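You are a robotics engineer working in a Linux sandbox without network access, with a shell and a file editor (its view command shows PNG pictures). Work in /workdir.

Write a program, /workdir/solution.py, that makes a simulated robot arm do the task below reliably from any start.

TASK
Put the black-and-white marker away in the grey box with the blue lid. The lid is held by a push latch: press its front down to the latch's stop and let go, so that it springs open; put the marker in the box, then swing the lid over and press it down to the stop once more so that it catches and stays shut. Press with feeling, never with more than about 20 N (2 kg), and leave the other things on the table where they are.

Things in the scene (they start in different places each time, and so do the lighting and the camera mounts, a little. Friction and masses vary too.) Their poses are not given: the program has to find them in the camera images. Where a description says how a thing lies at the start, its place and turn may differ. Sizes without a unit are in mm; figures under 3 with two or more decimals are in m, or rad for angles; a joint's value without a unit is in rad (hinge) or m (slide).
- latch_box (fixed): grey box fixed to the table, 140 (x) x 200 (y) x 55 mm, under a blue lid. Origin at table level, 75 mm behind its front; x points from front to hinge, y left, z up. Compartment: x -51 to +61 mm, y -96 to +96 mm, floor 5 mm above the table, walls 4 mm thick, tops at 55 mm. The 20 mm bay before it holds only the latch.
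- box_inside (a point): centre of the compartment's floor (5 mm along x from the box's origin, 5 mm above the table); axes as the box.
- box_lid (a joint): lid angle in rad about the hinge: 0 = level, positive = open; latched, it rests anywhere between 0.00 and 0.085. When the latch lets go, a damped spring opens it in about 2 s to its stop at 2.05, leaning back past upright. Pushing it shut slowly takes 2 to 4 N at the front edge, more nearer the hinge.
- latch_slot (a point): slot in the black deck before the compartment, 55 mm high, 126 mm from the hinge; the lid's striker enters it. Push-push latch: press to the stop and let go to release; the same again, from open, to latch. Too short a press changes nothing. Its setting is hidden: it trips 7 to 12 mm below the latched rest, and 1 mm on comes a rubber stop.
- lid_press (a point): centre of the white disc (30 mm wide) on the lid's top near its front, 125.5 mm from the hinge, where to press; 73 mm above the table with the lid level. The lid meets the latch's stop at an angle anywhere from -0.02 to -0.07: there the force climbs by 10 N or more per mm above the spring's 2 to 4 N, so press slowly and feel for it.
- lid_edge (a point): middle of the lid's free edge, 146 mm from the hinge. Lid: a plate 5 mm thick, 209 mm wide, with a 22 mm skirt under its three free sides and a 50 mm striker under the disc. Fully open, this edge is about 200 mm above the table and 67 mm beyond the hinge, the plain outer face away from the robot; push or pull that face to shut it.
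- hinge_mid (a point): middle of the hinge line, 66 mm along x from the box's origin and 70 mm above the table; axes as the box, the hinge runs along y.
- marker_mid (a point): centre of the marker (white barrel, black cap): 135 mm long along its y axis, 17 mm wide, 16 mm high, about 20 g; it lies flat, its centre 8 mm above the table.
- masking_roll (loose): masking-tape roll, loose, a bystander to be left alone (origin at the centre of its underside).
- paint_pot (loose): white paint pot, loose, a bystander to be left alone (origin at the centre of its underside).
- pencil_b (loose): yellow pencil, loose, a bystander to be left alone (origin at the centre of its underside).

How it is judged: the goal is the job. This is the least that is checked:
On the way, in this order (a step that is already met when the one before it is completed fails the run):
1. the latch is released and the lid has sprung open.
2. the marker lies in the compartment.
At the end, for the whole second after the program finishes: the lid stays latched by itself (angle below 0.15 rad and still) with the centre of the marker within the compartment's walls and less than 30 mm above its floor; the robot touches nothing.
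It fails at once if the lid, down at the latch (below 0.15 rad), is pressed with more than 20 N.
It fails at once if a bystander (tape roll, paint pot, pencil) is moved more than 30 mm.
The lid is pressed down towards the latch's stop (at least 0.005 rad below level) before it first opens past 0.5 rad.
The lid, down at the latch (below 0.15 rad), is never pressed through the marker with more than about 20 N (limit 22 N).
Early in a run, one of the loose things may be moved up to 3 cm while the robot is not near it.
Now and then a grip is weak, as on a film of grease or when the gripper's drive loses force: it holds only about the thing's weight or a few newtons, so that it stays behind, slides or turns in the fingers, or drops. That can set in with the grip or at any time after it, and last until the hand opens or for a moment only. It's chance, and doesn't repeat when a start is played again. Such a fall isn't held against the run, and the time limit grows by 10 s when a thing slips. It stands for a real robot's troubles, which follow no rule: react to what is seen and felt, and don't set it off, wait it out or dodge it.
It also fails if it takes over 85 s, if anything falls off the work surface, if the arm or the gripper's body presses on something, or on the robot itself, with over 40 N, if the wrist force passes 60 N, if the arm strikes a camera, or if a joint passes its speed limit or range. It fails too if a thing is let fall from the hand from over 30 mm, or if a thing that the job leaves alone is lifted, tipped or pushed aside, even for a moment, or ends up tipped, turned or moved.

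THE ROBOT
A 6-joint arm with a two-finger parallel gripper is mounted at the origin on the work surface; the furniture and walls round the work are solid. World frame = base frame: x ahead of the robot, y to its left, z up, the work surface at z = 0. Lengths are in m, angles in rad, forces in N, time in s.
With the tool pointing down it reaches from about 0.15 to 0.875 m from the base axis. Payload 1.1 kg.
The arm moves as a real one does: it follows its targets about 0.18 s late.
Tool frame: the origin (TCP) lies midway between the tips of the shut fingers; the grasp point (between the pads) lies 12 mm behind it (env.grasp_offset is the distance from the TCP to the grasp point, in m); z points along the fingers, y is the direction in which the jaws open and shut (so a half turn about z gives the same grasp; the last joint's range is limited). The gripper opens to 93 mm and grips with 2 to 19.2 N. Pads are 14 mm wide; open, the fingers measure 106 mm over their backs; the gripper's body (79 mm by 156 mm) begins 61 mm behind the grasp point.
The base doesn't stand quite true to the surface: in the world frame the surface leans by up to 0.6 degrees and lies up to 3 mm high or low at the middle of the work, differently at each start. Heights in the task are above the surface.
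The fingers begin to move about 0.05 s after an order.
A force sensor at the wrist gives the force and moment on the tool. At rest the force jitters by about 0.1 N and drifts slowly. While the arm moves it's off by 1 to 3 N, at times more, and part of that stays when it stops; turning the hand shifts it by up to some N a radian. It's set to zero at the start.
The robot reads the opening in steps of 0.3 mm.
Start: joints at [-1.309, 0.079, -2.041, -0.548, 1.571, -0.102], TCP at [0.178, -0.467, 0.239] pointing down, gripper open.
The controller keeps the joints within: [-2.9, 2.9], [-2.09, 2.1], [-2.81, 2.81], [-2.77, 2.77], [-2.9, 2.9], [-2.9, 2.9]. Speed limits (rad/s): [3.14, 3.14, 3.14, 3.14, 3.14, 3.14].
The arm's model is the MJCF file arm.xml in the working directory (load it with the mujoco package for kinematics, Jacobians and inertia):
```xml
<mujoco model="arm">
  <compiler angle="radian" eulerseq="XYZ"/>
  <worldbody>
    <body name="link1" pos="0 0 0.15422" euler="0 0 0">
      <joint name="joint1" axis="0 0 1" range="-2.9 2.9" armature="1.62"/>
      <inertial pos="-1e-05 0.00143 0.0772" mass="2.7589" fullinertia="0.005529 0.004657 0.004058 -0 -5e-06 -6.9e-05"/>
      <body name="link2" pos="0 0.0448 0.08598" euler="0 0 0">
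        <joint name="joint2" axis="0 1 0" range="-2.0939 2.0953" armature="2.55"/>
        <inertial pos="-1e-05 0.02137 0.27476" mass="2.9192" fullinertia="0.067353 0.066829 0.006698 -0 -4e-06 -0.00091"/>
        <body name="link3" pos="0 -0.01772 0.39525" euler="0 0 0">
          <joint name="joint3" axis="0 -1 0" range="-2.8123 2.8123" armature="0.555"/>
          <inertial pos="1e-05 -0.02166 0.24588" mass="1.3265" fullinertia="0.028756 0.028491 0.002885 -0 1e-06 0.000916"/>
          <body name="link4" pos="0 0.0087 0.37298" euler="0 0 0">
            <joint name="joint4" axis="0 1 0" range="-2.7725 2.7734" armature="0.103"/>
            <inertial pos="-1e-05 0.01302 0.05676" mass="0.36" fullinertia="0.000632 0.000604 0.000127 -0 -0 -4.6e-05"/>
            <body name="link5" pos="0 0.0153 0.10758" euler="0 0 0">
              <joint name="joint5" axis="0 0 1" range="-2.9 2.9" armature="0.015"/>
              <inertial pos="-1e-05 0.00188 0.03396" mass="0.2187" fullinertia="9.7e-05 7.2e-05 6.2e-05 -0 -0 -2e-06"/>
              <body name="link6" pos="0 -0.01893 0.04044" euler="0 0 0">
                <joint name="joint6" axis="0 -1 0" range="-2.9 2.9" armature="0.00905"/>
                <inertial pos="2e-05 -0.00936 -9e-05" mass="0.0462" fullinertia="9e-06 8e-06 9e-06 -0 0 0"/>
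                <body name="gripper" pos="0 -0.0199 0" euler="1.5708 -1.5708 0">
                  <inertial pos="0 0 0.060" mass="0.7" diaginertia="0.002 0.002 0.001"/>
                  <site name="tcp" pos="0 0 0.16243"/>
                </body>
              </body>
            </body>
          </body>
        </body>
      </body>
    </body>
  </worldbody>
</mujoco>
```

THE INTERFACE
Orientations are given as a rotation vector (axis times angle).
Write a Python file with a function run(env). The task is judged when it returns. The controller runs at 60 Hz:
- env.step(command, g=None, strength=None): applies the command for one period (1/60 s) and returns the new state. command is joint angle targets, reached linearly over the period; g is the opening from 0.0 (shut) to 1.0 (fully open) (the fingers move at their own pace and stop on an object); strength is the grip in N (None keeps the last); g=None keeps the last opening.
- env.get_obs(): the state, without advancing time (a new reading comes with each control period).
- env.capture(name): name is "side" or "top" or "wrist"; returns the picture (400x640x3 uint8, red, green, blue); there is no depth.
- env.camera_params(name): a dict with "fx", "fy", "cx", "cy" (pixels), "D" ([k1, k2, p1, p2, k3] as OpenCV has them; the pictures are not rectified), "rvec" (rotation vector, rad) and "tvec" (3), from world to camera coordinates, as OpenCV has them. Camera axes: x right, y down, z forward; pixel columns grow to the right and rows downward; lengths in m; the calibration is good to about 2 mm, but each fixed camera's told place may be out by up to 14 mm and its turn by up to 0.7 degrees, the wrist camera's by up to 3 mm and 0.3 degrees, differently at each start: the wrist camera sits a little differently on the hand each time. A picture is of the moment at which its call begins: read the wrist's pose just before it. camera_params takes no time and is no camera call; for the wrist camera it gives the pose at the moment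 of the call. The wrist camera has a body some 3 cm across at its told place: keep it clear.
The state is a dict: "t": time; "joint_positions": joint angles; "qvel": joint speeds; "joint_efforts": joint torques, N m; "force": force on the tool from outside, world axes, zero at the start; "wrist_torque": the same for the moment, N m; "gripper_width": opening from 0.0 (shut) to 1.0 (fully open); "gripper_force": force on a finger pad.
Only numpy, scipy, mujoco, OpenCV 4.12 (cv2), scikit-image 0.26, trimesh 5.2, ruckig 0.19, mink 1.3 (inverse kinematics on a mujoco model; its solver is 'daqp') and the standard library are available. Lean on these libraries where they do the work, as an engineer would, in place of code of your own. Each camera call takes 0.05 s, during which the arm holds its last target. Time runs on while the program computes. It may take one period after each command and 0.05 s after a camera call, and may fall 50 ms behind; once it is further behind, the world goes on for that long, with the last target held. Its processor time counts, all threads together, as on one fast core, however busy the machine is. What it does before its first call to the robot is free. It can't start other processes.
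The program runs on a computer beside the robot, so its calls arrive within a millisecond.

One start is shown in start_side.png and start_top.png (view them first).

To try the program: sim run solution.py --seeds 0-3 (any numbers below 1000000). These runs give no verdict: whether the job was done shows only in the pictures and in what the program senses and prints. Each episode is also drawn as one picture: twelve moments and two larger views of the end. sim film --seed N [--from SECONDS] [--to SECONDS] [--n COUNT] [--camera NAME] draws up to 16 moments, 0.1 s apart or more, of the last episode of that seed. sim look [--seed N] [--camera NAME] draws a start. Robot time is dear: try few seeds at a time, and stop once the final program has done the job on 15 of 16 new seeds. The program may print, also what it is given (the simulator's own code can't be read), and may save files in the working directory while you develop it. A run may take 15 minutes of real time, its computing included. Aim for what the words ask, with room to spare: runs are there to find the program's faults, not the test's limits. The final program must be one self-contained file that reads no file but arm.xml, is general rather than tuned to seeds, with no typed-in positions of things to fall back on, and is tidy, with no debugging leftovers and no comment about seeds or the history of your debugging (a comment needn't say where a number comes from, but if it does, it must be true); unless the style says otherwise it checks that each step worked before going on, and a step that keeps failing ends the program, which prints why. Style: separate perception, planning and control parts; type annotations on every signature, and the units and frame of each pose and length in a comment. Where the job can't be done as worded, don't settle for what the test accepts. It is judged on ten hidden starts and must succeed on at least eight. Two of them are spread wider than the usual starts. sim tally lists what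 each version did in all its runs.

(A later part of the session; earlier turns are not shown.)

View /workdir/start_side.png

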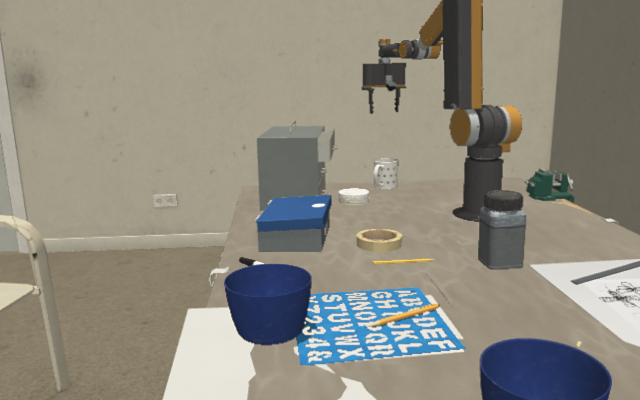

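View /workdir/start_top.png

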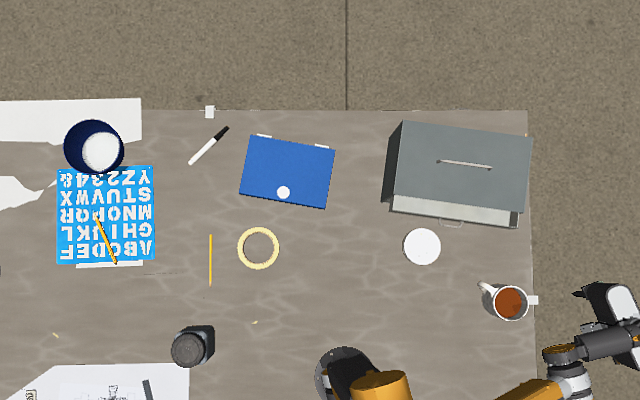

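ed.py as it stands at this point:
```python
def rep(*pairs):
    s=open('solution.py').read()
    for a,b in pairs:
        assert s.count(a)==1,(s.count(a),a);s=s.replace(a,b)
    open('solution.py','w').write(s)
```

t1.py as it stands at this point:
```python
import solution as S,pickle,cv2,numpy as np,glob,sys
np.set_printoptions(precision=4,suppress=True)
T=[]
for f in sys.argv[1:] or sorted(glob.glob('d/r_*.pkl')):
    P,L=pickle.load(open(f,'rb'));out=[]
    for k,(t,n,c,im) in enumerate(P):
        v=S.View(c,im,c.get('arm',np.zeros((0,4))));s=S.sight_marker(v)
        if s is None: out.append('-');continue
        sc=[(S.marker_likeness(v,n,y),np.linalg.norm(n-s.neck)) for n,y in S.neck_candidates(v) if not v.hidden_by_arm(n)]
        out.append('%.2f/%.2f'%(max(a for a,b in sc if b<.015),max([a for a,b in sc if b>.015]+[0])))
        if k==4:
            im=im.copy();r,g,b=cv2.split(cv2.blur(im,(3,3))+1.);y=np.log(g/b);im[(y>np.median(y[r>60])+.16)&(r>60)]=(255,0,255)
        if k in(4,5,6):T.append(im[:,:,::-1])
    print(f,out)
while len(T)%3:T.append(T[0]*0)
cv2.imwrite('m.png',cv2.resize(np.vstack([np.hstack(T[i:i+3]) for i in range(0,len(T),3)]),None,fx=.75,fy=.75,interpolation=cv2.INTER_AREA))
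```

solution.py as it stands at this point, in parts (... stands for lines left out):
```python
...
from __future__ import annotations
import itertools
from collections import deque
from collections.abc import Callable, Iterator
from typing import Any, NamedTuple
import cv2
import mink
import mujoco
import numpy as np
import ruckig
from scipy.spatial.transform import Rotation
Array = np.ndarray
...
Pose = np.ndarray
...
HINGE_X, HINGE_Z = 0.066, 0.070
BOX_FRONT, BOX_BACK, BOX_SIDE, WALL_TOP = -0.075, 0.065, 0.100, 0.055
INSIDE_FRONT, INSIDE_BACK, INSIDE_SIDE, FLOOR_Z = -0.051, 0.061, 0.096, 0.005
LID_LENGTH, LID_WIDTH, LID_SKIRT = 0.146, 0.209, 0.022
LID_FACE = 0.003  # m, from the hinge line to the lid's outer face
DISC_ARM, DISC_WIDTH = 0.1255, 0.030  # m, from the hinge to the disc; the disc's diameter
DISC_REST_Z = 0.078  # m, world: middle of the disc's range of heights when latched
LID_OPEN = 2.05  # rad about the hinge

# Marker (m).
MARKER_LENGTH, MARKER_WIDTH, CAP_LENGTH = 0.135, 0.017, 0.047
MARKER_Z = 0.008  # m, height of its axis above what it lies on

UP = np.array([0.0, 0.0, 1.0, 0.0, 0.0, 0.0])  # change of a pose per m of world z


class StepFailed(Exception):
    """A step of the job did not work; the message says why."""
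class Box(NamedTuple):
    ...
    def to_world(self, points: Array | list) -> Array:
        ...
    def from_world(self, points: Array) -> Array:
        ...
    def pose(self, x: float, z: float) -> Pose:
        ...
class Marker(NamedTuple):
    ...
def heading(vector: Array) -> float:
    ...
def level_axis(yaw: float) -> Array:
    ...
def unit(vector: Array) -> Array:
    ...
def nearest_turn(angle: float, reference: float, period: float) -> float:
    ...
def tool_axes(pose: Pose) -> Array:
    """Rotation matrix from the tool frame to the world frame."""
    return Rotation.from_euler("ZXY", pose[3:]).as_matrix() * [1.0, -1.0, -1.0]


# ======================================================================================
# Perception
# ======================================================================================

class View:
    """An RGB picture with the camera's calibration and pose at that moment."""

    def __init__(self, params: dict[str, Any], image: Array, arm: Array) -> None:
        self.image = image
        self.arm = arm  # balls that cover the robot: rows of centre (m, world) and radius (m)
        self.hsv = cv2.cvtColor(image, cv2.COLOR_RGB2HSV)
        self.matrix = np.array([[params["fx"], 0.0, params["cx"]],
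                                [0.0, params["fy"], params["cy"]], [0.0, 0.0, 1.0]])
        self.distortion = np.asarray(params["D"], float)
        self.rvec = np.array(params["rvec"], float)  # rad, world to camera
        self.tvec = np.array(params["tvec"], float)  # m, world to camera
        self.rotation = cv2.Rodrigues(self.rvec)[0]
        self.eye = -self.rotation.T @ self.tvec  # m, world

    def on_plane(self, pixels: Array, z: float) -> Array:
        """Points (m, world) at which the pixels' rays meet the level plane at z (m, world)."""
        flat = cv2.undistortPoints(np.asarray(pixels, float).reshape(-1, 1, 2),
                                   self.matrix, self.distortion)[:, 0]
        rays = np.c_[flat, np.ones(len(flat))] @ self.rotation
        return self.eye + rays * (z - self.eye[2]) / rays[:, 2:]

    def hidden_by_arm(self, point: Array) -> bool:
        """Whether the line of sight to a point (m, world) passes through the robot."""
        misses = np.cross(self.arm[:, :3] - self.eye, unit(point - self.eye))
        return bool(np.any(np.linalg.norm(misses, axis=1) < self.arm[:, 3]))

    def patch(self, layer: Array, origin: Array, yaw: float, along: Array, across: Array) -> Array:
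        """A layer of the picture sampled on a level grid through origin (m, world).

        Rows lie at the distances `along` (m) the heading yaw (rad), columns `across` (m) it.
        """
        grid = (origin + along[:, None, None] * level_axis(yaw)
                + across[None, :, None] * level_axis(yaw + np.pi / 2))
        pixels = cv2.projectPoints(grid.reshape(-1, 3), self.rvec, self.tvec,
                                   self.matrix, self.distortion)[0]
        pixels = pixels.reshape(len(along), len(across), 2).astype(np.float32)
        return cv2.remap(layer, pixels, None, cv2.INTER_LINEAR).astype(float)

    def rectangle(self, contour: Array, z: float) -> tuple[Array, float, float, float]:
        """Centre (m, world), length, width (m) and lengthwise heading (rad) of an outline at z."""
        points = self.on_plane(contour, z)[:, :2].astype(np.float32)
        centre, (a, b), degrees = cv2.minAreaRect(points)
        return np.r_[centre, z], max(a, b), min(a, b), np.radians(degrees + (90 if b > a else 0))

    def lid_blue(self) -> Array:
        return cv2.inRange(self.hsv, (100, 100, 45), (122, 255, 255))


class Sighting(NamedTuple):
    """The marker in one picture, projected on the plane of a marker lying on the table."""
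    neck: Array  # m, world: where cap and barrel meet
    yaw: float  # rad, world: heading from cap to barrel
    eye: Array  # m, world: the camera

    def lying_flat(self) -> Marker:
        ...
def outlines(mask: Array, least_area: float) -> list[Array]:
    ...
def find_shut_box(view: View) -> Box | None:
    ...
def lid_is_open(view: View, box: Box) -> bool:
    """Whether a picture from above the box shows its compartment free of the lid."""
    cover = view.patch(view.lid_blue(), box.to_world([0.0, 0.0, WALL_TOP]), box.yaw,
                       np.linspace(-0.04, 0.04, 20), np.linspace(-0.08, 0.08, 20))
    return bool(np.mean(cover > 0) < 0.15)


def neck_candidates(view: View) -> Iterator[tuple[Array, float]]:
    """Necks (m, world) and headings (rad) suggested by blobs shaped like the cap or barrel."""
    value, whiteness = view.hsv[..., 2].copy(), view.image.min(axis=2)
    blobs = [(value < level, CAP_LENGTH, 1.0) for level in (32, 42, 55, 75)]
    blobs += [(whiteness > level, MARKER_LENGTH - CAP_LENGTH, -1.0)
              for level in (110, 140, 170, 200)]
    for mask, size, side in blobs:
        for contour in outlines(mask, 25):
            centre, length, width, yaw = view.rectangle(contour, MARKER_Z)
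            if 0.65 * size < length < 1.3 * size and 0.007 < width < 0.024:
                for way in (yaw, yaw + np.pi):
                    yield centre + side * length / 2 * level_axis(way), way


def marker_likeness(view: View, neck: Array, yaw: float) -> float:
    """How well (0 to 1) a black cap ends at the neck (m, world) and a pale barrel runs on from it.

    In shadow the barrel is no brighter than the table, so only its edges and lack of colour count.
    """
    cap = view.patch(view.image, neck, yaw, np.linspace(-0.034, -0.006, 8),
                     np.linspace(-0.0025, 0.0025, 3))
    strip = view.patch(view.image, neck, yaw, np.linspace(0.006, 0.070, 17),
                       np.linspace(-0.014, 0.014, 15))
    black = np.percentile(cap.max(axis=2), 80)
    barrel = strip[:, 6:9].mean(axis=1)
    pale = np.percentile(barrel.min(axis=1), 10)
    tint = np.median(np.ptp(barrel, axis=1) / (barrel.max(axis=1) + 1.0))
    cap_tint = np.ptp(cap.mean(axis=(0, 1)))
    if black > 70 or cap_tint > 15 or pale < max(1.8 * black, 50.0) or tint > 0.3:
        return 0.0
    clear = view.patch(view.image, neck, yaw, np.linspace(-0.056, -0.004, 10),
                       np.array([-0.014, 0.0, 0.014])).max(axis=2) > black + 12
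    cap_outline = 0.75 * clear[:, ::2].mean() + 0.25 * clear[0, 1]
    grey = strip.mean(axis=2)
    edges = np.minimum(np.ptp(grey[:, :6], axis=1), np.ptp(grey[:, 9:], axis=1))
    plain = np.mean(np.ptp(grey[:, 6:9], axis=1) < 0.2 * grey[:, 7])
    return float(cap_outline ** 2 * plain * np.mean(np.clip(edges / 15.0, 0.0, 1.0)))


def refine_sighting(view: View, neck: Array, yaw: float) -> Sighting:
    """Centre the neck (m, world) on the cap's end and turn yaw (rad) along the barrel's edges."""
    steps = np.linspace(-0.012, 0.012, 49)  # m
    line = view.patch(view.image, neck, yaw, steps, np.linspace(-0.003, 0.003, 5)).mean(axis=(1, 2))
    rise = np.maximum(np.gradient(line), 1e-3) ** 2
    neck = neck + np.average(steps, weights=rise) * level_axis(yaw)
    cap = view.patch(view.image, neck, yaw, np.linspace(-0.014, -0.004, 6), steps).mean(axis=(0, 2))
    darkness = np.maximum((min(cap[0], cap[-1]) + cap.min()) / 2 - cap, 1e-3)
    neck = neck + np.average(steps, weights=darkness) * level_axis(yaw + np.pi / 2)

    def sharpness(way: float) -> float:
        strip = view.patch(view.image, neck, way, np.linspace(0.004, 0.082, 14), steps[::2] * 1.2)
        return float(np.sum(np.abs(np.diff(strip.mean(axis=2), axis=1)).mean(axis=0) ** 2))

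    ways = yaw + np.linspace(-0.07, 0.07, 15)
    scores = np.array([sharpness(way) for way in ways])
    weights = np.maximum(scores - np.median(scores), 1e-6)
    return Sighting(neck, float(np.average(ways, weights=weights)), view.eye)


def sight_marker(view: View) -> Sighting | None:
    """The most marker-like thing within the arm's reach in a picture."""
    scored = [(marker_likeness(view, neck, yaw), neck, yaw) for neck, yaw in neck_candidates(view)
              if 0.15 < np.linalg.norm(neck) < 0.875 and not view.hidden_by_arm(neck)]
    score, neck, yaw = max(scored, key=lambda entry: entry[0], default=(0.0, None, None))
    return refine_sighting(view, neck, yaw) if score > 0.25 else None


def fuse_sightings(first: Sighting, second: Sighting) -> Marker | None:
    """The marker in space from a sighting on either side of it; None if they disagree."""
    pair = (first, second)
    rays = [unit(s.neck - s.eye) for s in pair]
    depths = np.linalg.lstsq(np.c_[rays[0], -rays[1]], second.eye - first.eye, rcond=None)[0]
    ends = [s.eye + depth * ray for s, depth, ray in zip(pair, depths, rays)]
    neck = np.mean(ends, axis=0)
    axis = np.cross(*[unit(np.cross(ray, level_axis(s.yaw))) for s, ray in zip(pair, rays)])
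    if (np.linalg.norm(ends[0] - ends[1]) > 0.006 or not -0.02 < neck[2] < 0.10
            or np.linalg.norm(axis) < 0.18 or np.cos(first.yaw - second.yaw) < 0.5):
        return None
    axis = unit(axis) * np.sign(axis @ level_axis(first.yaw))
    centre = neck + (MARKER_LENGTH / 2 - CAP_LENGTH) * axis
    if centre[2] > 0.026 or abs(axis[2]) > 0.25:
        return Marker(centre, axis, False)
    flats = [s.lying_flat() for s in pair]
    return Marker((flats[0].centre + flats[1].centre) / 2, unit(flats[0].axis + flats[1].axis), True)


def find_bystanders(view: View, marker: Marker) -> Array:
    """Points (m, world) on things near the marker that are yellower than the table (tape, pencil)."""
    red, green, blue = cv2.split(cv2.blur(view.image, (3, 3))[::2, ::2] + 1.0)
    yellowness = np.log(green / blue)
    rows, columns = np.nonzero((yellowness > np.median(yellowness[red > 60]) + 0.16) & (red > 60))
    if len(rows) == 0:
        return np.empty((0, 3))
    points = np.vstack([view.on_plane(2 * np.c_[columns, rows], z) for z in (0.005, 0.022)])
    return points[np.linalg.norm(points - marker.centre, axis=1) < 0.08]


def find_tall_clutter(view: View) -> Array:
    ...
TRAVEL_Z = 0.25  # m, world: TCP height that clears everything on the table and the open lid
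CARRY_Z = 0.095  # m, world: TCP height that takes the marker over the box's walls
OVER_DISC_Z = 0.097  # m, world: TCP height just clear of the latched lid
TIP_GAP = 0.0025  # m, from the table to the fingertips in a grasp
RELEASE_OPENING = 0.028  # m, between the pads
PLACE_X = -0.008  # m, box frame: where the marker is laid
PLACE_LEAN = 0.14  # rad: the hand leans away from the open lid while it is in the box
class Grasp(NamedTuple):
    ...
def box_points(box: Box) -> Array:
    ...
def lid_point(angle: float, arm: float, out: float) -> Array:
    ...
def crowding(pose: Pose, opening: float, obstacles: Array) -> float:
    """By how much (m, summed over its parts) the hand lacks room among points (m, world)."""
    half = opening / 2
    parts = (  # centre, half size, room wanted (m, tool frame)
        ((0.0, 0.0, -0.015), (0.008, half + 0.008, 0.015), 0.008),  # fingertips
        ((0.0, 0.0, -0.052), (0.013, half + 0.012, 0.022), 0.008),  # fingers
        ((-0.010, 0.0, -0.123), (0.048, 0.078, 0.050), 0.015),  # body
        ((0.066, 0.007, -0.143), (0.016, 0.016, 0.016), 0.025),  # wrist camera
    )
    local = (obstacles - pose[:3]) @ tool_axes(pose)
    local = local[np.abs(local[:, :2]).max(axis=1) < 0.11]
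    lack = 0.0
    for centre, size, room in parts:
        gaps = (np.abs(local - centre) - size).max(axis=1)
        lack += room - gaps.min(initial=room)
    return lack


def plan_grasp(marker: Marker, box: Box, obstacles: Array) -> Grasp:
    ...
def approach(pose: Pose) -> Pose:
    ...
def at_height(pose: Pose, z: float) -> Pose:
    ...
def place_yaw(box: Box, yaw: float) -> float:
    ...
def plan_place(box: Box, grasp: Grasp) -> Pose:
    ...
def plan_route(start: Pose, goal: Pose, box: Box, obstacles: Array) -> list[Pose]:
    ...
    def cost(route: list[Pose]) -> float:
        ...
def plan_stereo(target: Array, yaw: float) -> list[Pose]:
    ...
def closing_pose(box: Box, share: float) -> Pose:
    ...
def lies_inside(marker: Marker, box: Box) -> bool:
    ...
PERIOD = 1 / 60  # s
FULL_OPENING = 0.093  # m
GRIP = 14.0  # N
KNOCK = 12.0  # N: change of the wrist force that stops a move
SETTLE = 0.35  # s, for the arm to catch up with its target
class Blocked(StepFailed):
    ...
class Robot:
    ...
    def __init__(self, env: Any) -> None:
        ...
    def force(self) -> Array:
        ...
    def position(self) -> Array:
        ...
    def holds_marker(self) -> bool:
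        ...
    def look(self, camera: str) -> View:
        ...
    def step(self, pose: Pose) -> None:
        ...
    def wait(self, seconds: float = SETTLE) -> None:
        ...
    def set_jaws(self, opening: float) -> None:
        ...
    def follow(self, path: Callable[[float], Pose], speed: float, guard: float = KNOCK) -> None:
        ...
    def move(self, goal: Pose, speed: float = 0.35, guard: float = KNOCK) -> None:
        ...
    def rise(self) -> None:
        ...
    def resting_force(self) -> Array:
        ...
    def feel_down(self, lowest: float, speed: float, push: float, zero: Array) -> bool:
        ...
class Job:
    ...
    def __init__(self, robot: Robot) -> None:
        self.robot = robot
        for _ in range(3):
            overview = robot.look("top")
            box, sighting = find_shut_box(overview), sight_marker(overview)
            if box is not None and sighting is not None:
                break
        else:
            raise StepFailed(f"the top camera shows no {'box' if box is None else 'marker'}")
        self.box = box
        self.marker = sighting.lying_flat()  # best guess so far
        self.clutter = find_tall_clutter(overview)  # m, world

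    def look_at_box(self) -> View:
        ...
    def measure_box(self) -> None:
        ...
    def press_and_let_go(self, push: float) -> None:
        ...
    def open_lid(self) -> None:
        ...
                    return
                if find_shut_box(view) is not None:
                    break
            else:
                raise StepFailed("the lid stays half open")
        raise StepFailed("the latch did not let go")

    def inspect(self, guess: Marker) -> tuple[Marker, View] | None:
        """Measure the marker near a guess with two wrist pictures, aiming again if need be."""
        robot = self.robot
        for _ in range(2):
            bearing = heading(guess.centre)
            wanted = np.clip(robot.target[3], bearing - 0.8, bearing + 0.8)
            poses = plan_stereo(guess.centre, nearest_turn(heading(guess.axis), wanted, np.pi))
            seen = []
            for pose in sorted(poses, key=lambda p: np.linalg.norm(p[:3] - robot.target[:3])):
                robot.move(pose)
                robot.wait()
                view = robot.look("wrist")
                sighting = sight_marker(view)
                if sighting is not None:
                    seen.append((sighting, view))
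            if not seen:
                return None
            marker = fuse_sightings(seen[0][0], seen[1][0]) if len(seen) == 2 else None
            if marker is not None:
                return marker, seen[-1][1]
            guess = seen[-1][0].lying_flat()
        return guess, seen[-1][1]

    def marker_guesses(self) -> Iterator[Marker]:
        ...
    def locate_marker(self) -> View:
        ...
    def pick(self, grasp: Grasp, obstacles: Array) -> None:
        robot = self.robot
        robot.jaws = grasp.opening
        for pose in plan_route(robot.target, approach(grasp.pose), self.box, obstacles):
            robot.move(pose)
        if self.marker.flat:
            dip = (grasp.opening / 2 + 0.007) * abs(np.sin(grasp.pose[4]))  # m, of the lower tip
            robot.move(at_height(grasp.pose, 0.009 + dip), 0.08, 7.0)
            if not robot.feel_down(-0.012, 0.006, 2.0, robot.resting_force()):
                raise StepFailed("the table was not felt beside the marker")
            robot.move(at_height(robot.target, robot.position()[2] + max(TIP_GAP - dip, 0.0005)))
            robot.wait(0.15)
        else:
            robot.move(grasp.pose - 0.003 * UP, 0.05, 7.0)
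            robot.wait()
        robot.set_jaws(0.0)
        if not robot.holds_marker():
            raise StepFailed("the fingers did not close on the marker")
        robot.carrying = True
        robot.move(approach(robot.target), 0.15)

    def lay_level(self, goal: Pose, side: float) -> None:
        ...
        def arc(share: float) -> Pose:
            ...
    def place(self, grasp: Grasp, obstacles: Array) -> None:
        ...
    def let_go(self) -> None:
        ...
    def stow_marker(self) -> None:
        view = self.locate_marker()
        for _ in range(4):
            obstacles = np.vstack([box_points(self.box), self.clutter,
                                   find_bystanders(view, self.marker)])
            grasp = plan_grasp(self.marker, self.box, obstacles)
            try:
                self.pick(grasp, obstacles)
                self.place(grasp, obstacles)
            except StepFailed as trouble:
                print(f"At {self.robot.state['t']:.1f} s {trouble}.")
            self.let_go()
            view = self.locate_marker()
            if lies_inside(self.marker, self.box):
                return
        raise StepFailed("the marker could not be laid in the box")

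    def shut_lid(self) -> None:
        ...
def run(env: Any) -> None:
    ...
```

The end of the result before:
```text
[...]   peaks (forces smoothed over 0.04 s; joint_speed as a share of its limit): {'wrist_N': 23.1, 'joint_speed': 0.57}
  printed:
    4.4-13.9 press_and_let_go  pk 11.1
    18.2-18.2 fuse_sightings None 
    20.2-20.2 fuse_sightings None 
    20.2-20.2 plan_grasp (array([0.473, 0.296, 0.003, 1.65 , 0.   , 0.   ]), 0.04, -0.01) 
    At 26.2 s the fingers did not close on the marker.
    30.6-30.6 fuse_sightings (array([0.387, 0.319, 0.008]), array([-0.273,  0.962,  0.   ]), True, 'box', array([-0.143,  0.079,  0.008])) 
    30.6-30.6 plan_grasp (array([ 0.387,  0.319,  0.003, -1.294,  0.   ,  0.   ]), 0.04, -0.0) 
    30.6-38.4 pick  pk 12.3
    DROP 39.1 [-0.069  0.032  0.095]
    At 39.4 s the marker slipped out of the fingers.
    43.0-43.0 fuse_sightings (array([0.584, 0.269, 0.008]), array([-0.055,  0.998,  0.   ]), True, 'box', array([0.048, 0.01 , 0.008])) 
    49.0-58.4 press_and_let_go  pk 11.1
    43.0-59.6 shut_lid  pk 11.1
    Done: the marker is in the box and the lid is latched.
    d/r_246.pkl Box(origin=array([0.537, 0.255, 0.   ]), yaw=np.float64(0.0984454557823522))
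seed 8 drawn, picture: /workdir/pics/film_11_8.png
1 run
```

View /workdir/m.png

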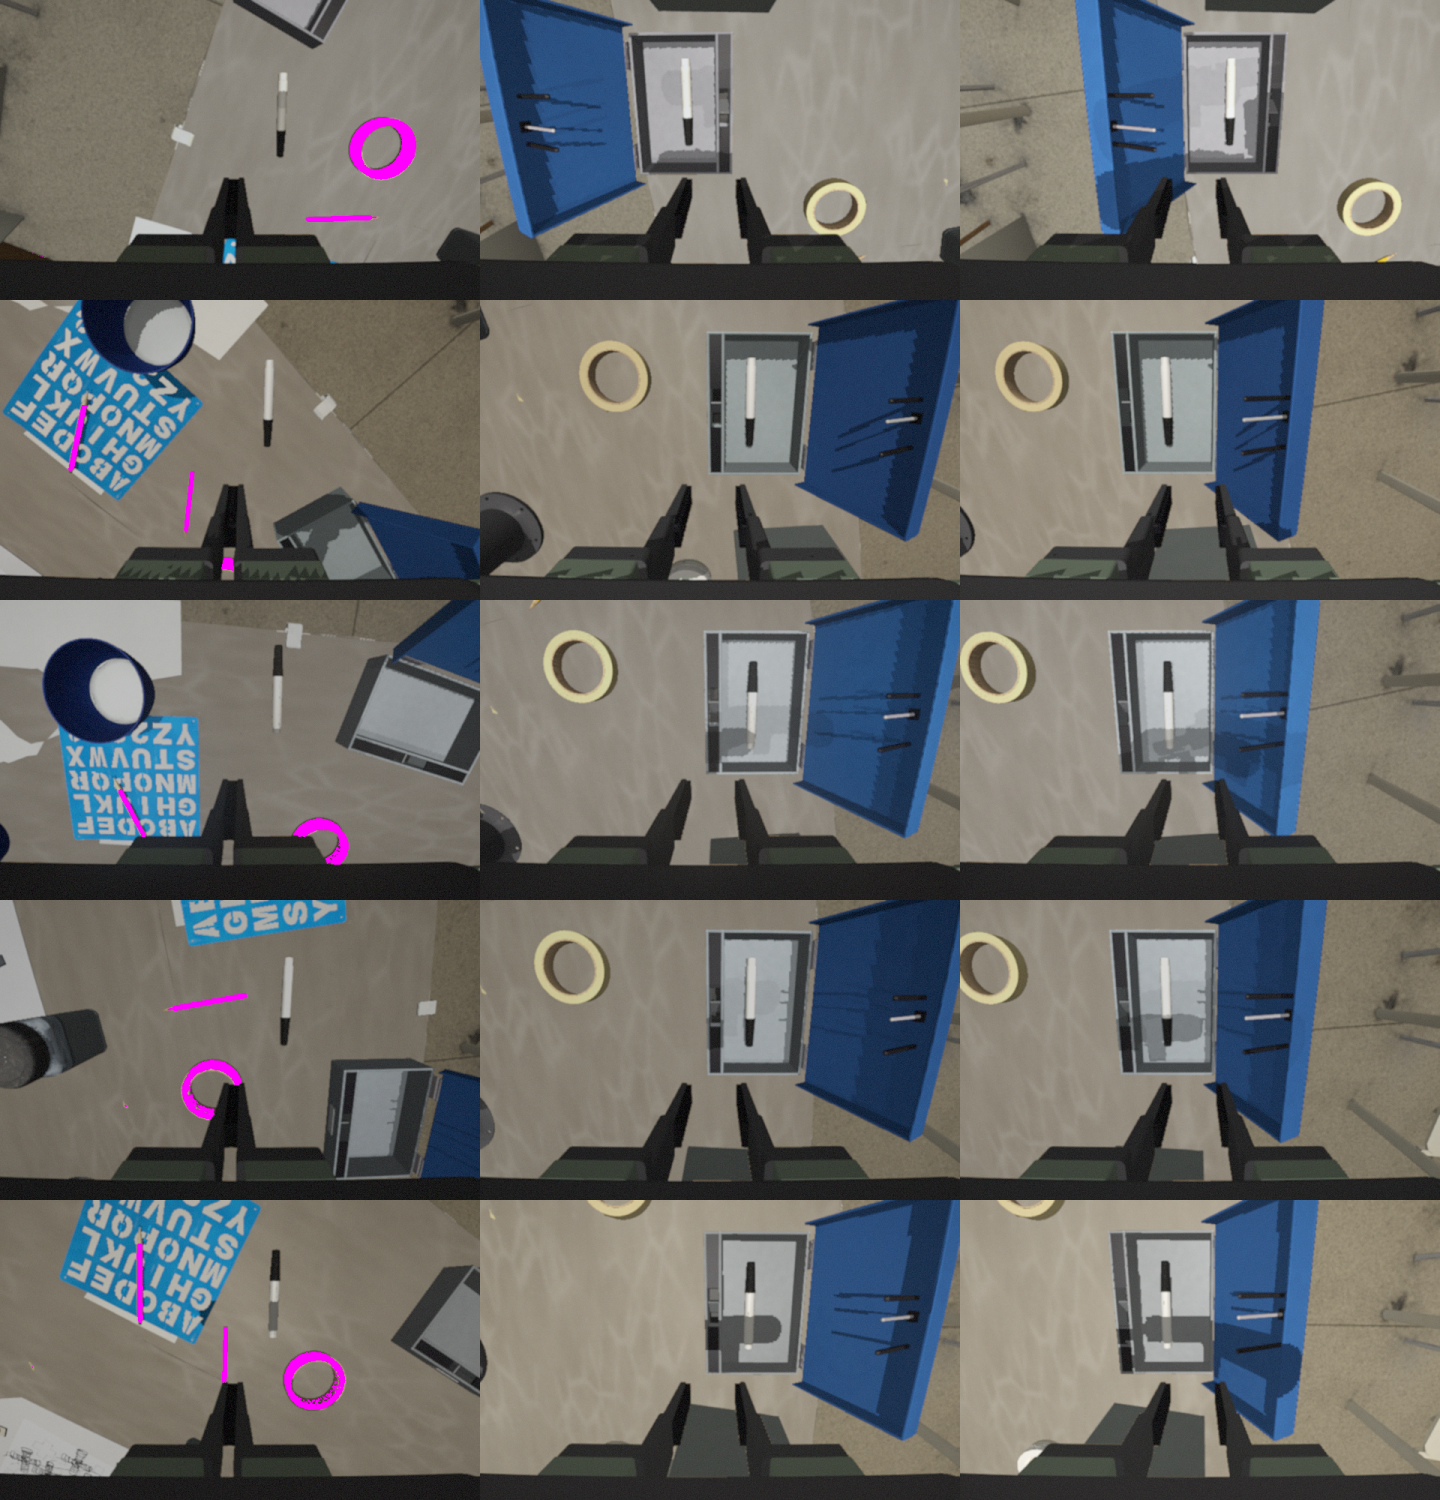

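```bash
cd /workdir; cat > t2.py <<'E'
import solution as S,pickle,cv2,numpy as np,sys
T=[]
for a in sys.argv[1:]:
    f,ks=a.split(':');P,L=pickle.load(open(f'd/r_{f}.pkl','rb'))
    for k in map(int,ks.split(',')):
        t,n,c,im=P[k];v=S.View(c,im,c.get('arm',np.zeros((0,4))));o=im[:,:,::-1].copy();done=[]
        for sc,nk,y in sorted([(S.marker_likeness(v,nk,y),nk,y) for nk,y in S.neck_candidates(v) if not v.hidden_by_arm(nk)],key=lambda e:-e[0]):
            if sc<.2 or any(np.linalg.norm(nk-d)<.012 for d in done):continue
            done.append(nk);p=cv2.projectPoints(np.array([nk,nk+.02*S.level_axis(y)]),v.rvec,v.tvec,v.matrix,v.distortion)[0][:,0].astype(int)
            cv2.arrowedLine(o,p[0],p[1],(0,0,255),1);cv2.putText(o,'%.2f'%sc,p[0]+[14,0],0,.4,(0,255,0),1)
        cv2.putText(o,f'{f} {k} {t:.1f}',(5,20),0,.6,(0,255,255),2);T.append(o)
while len(T)%3:T.append(T[0]*0)
cv2.imwrite('m.png',np.vstack([np.hstack(T[i:i+3]) for i in range(0,len(T),3)]))
E
python t2.py 246:3,4,5,6,9,10 794:5,6,7,8,9,-1; sim film --seed 10 --from 22.1 --to 24 --n 8
```

View /workdir/m.png

```text
picture: /workdir/pics/part_0_10.png
```

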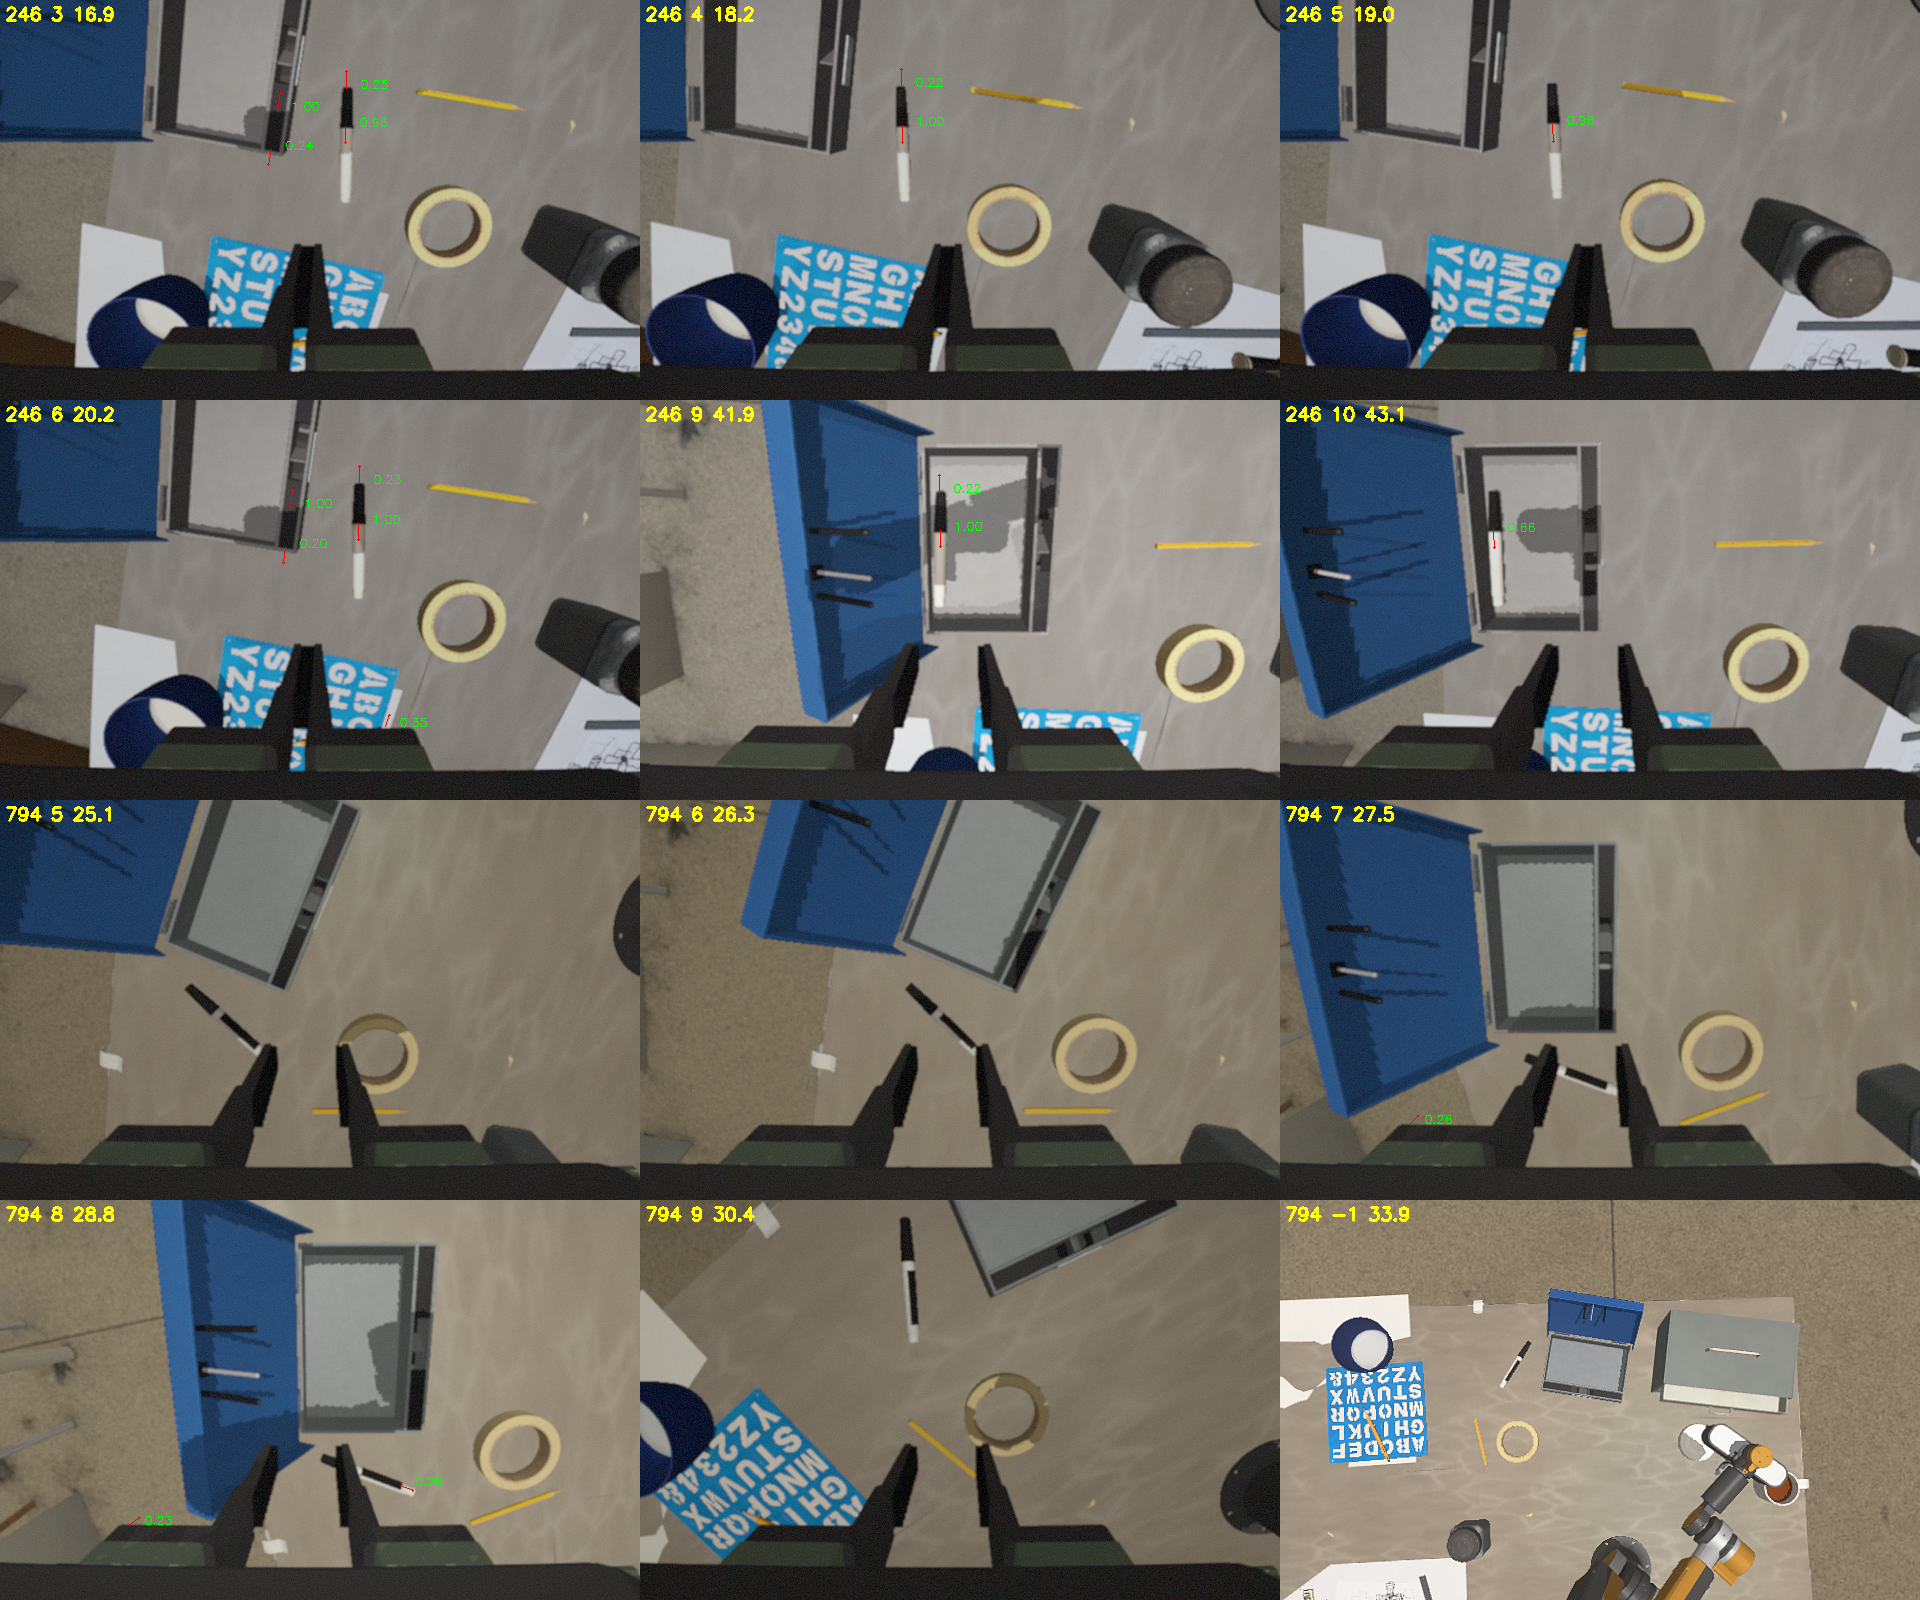

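```bash
cd /workdir; python - <<'E'
import solution as S,pickle,cv2,numpy as np
np.set_printoptions(linewidth=200)
P,L=pickle.load(open('d/r_794.pkl','rb'));t,n,c,im=P[9];v=S.View(c,im,c['arm'])
a,b=v.on_plane([[268,62],[273,140]],.008)
al=np.arange(-.056,.1,.004)
print(np.c_[al*1000,v.patch(im,a,S.heading(b-a),al,np.linspace(-.014,.014,15)).mean(2)].round().astype(int))
E
```

```text
[[-56 107 108 108 109 106 110 107 109 108 110 110 109 109 109 109]
 [-52 106 107 109 110 109 109 106 107 110 109 108 110 114 109 110]
 [-48 109 110 110 108 109 105  99  95 103 110 110 110 109 112 111]
 [-44 109 110 109 105  53  18  22  20  16  49 102 109 111 110 107]
 [-40 108 109 110 105  58  16  21  22  19  40  96 112 113 109 107]
 [-36 110 110 110 106  54  16  21  21  20  39  82 108 109 107 108]
 [-32 111 112 113 104  39  20  26  29  19  35  84 114 111 108 107]
 [-28 112 112 111  97  32  16  18  17  33  19  70 107 110 109 111]
 [-24 111 110 112  88  24  25  19  31  24  11  70 110 111 109 107]
 [-20 113 110 111  79  26  10  22  22  22  18  61 109 111 111 108]
 [-16 112 111 108  73  25  27  21  30  23  18  52 107 112 112 110]
 [-12 111 113 110  89  19  19  15  21  19  16  55 105 113 111 112]
 [ -8 112 112 111  83  24  22  19  22  25  26  42  95 113 114 114]
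 [ -4 111 114 114  70  17  24  24  19  29  25  47 102 114 109 114]
 [  0 111 112 112 108 134 154 165 169 161 147 114 100 113 114 110]
 [  4 111 111 114 121 146 166 176 180 170 158 134 114 114 112 111]
 [  8 115 110 111 114 146 160 153 147 144 136 117 111 113 114 112]
 [ 12 114 114 113 119 147 161 115  32  19  17  41 104 114 116 109]
 [ 16 114 114 113 117 148 161 132  38  22  21  49 109 114 115 112]
 [ 20 115 112 112 116 145 164 126  42  23  19  38  91 114 113 114]
 [ 24 111 113 113 120 144 160 124  44  21  22  37  91 114 112 112]
 [ 28 114 112 113 121 142 157 120  38  23  19  41  99 114 112 113]
 [ 32 113 115 112 115 143 162 136  39  23  21  47 102 116 115 111]
 [ 36 113 110 112 114 141 158 128  48  24  16  44  94 112 116 115]
 [ 40 114 113 113 119 140 158 126  53  14  23  33  93 115 114 113]
 [ 44 115 114 113 116 139 158 139  53  20  15  38  97 114 115 118]
 [ 48 113 113 113 114 140 159 135  51  17  26  51 105 116 116 117]
 [ 52 112 112 115 114 139 156 131  51  23  25  36  89 112 114 115]
 [ 56 114 115 111 116 139 156 131  56  28  22  33  93 116 115 114]
 [ 60 112 116 117 113 136 157 133  56  19  13  36  97 117 114 113]
 [ 64 111 112 112 114 134 157 139  53  25   6  39 100 118 117 119]
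 [ 68 114 110 112 115 136 153 141  87  71  69  68  96 115 120 119]
 [ 72 111 110 111 116 135 155 165 167 168 160 141 114 118 120 120]
 [ 76 109 112 109 115 133 156 164 168 165 159 140 122 119 122 120]
 [ 80 113 113 112 111 121 148 163 168 165 156 135 121 117 119 121]
 [ 84 114 113 114 114 128 152 167 172 170 159 136 120 122 123 122]
 [ 88 115 116 118 116 123 146 166 171 163 152 128 118 120 119 119]
 [ 92 117 117 118 119 118 117 116 116 116 114 117 119 116 115 114]
 [ 96 115 118 118 121 116 116 114 113 114 113 116 113 114 115 115]]
```

```bash
cd /workdir; python - <<'E'
from ed import rep
s=open('solution.py').read()
def seg(a,b): return s[s.index(a):s.index(b)]
rep((seg('def neck_candidates','def refine_sighting'),'''def neck_candidates(view: View) -> Iterator[tuple[Array, float]]:
    """Necks (m, world) and headings (rad) suggested by blobs shaped like cap, label or barrel."""
    value, whiteness = view.hsv[..., 2].copy(), view.image.min(axis=2)
    # Each part: length (m), its side of the neck (+1 = barrel's), its distance from the neck (m).
    black_parts = ((CAP_LENGTH, -1.0, 0.0), (LABEL_LENGTH, 1.0, LABEL_START))
    white_parts = ((MARKER_LENGTH - CAP_LENGTH, 1.0, 0.0),)
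    masks = [(value < level, black_parts) for level in (32, 42, 55, 75)]
    masks += [(whiteness > level, white_parts) for level in (110, 140, 170, 200)]
    for mask, parts in masks:
        for contour in outlines(mask, 25):
            centre, length, width, yaw = view.rectangle(contour, MARKER_Z)
            for (size, side, gap), way in itertools.product(parts, (yaw, yaw + np.pi)):
                if 0.65 * size < length < 1.3 * size and 0.006 < width < 0.024:
                    yield centre - side * (length / 2 + gap) * level_axis(way), way


def marker_likeness(view: View, neck: Array, yaw: float) -> tuple[float, float]:
    """How well (0 to 1) a marker fits a neck (m, world) and heading (rad); its barrel's grey level.

    In shadow the barrel is no brighter than the table, and a black label may cover its middle,
    so what counts is its edges and that both its ends are pale and colourless.
    """
    cap = view.patch(view.image, neck, yaw, np.linspace(-0.032, -0.006, 8),
                     np.linspace(-0.0025, 0.0025, 3))
    black = np.percentile(cap.max(axis=2), 80)
    if black > 70 or np.ptp(cap.mean(axis=(0, 1))) > 15:
        return 0.0, 0.0
    clear = view.patch(view.image, neck, yaw, np.linspace(-0.056, -0.004, 10),
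                       np.array([-0.014, 0.0, 0.014])).max(axis=2) > black + 12
    cap_outline = 0.75 * clear[:, ::2].mean() + 0.25 * clear[0, 1]

    along = np.arange(0.004, 0.108, 0.003)  # m, from the neck
    strip = view.patch(view.image, neck, yaw, along, np.linspace(-0.014, 0.014, 15))
    grey, spine = strip.mean(axis=2), strip[:, 6:9].mean(axis=1)
    pale = ((grey[:, 6:9].min(axis=1) > max(1.8 * black, 50.0))
            & (np.ptp(spine, axis=1) < 0.3 * spine.max(axis=1)))
    edges = np.minimum(np.ptp(grey[:, :6], axis=1), np.ptp(grey[:, 9:], axis=1)).clip(0, 15) / 15
    barrel = max(edges[:end].mean() * (edges * pale)[end - 4:end].mean()
                 for end in np.flatnonzero(along > 0.068))
    white = float(np.percentile(spine.min(axis=1)[along < 0.085], 90))
    return float(cap_outline ** 2 * pale[:2].mean() * barrel * min(0.5 + white / 360, 1.0)), white


def over_deck(view: View, point: Array, box: Box) -> bool:
    """Whether the line of sight to a point (m, world) crosses the black deck of the latch."""
    crossing = point + (view.eye - point) * (WALL_TOP - point[2]) / (view.eye[2] - point[2])
    x, y, _ = box.from_world(crossing)
    return bool(BOX_FRONT - 0.004 < x < INSIDE_FRONT + 0.002 and abs(y) < BOX_SIDE + 0.005)


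'''),
("def refine_sighting(view: View, neck: Array, yaw: float) -> Sighting:","def refine_neck(view: View, neck: Array, yaw: float) -> tuple[Array, float]:"),
("return Sighting(neck, float(np.average(ways, weights=weights)), view.eye)","return neck, float(np.average(ways, weights=weights))"),
("    eye: Array  # m, world: the camera\n","    eye: Array  # m, world: the camera\n    likeness: float  # 0 to 1\n"),
(seg('def sight_marker','def fuse_sightings'),'''def sight_marker(view: View, box: Box) -> list[Sighting]:
    """The most marker-like things within the arm's reach in a picture, best first."""
    scored = [(*marker_likeness(view, neck, yaw), neck, yaw) for neck, yaw in neck_candidates(view)
              if 0.15 < np.linalg.norm(neck) < 0.875 and not view.hidden_by_arm(neck)]
    bright = 1.15 * np.median(view.hsv[::4, ::4, 2])
    sightings: list[Sighting] = []
    for likeness, white, neck, yaw in sorted(scored, key=lambda entry: -entry[0]):
        if likeness < 0.3 or len(sightings) == 3:
            break
        if white < bright and all(over_deck(view, neck + reach * level_axis(yaw), box)
                                  for reach in (-0.02, 0.04)):
            continue  # a shadow's edge on the deck looks like a dim marker
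        if all(np.linalg.norm(neck - other.neck) > 0.012 for other in sightings):
            sightings.append(Sighting(*refine_neck(view, neck, yaw), view.eye, likeness))
    return sightings


'''),
(seg('def find_bystanders','    red, green, blue ='),'''def match_sightings(first: list[Sighting], second: list[Sighting]) -> Marker | None:
    """The marker from the best pair of sightings, one from each picture, that agree in space."""
    pairs = sorted(itertools.product(first, second), key=lambda p: -p[0].likeness - p[1].likeness)
    best = max((sighting.likeness for sighting in first + second), default=0.0)
    for a, b in pairs:
        marker = fuse_sightings(a, b)
        if marker is not None and max(a.likeness, b.likeness) > max(0.45, 0.7 * best):
            return marker
    return None


def find_bystanders(view: View, marker: Marker) -> Array:
    """Points (m, world) near the marker that are yellower than the table: tape and pencils."""
'''),
("0.135, 0.017, 0.047\n","0.135, 0.017, 0.046\nLABEL_START, LABEL_LENGTH = 0.011, 0.058  # m, from the cap: black label on one side of the barrel\n"),
("        ((-0.010, 0.0, -0.123), (0.048, 0.078, 0.050), 0.015),  # body\n",
"        ((0.0, 0.0, -0.123), (0.034, 0.078, 0.050), 0.015),  # body\n        ((-0.040, 0.0, -0.093), (0.020, 0.020, 0.030), 0.015),  # knob on the body's back\n"),
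('''            box, sighting = find_shut_box(overview), sight_marker(overview)
            if box is not None and sighting is not None:
''','''            box = find_shut_box(overview)
            sightings = [] if box is None else sight_marker(overview, box)
            if sightings:
'''),
("self.marker = sighting.lying_flat()  # best","self.marker = sightings[0].lying_flat()  # best"),
(seg('    def inspect','    def pick'),'''    def stereo_views(self, guess: Marker) -> list[View]:
        """Two wrist pictures, from either side of where the marker is thought to lie."""
        robot = self.robot
        robot.jaws = 0.0
        bearing = heading(guess.centre)
        wanted = np.clip(robot.target[3], bearing - 0.8, bearing + 0.8)
        poses = plan_stereo(guess.centre, nearest_turn(heading(guess.axis), wanted, np.pi))
        views = []
        for pose in sorted(poses, key=lambda p: np.linalg.norm(p[:3] - robot.target[:3])):
            robot.move(pose)
            robot.wait()
            views.append(robot.look("wrist"))
        return views

    def marker_guesses(self) -> Iterator[Marker]:
        """Where to look: the last known place, what the top camera shows, and the compartment."""
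        robot, box = self.robot, self.box
        yield self.marker
        yield from (s.lying_flat() for s in sight_marker(robot.look("top"), box) if s.likeness > 0.6)
        yield Marker(box.origin, level_axis(box.yaw + np.pi / 2), True)
        aside = heading(box.origin) - 0.8  # rad, world: takes the arm out of the picture
        robot.move(at_height(np.r_[0.35 * level_axis(aside), aside, 0.0, 0.0], TRAVEL_Z))
        yield from (s.lying_flat() for s in sight_marker(robot.look("top"), box))

    def locate_marker(self) -> list[View]:
        """Update the marker's pose and return the wrist pictures that show it."""
        for guess in self.marker_guesses():
            for _ in range(2):
                views = self.stereo_views(guess)
                first, second = (sight_marker(view, self.box) for view in views)
                marker = match_sightings(first, second)
                if marker is not None:
                    self.marker = marker
                    return views
                best = max(first + second, key=lambda sighting: sighting.likeness, default=None)
                if best is None or best.likeness < 0.45:
                    break
                guess = best.lying_flat()
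            else:  # a wall may hide the marker from one side, even when aimed at anew
                if best.likeness > 0.6:
                    self.marker = guess
                    return views
        raise StepFailed("the marker is nowhere to be seen")

'''),
("        view = self.locate_marker()\n        for","        views = self.locate_marker()\n        for"),
("            view = self.locate_marker()","            views = self.locate_marker()"),
("find_bystanders(view, self.marker)])","*(find_bystanders(view, self.marker) for view in views)])"),
("0.009 + dip), 0.08, 7.0)","0.009 + dip), 0.06, 6.0)"),
)
t=open('t2.py').read().replace("S.marker_likeness(v,nk,y),nk","S.marker_likeness(v,nk,y)[0],nk");open('t2.py','w').write(t)
E
cat > t1.py <<'E'
import solution as S,pickle,cv2,numpy as np,glob,sys,time
np.set_printoptions(precision=3,suppress=True)
for f in [f'd/r_{a}.pkl' for a in sys.argv[1:]] or sorted(glob.glob('d/r_*.pkl')):
    P,L=pickle.load(open(f,'rb'));V=[S.View(c,im,c.get('arm',np.zeros((0,4)))) for t,n,c,im in P];b=S.find_shut_box(V[1])
    print(f,' | '.join(f'{k}:'+' '.join('%.2f'%s.likeness for s in S.sight_marker(v,b)) for k,v in enumerate(V)))
E
python t1.py
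```

```text
d/r_246.pkl 0:1.00 | 1: | 2: | 3:0.97 | 4:1.00 0.37 | 5:0.97 | 6:1.00 | 7:1.00 | 8:1.00 | 9:1.00 | 10:0.54 | 11:
d/r_3045.pkl 0:1.00 | 1:1.00 | 2:1.00 | 3:1.00 | 4:0.97 | 5:1.00 | 6:1.00 | 7:
d/r_5451.pkl 0:1.00 | 1:1.00 | 2:1.00 | 3:1.00 | 4:1.00 | 5:1.00 | 6:1.00 | 7:
d/r_7528.pkl 0:1.00 | 1:1.00 | 2:1.00 | 3:0.98 | 4:0.99 | 5:1.00 | 6:0.87 | 7:
d/r_794.pkl 0:1.00 | 1:1.00 | 2:1.00 | 3:0.95 | 4:0.96 | 5:0.77 | 6:0.44 | 7: | 8: | 9:0.94 | 10:0.94 | 11:1.00
d/r_8038.pkl 0:1.00 | 1:1.00 | 2:1.00 | 3:1.00 | 4:1.00 | 5:1.00 | 6:1.00 | 7:
d/r_8118.pkl 0:1.00 | 1:1.00 | 2:1.00 | 3:1.00 | 4:1.00 | 5:1.00 | 6:1.00 | 7:
d/r_963.pkl 0:1.00 | 1:1.00 0.32 | 2:1.00 | 3:1.00 | 4:1.00 | 5:1.00 | 6:1.00 | 7:
```

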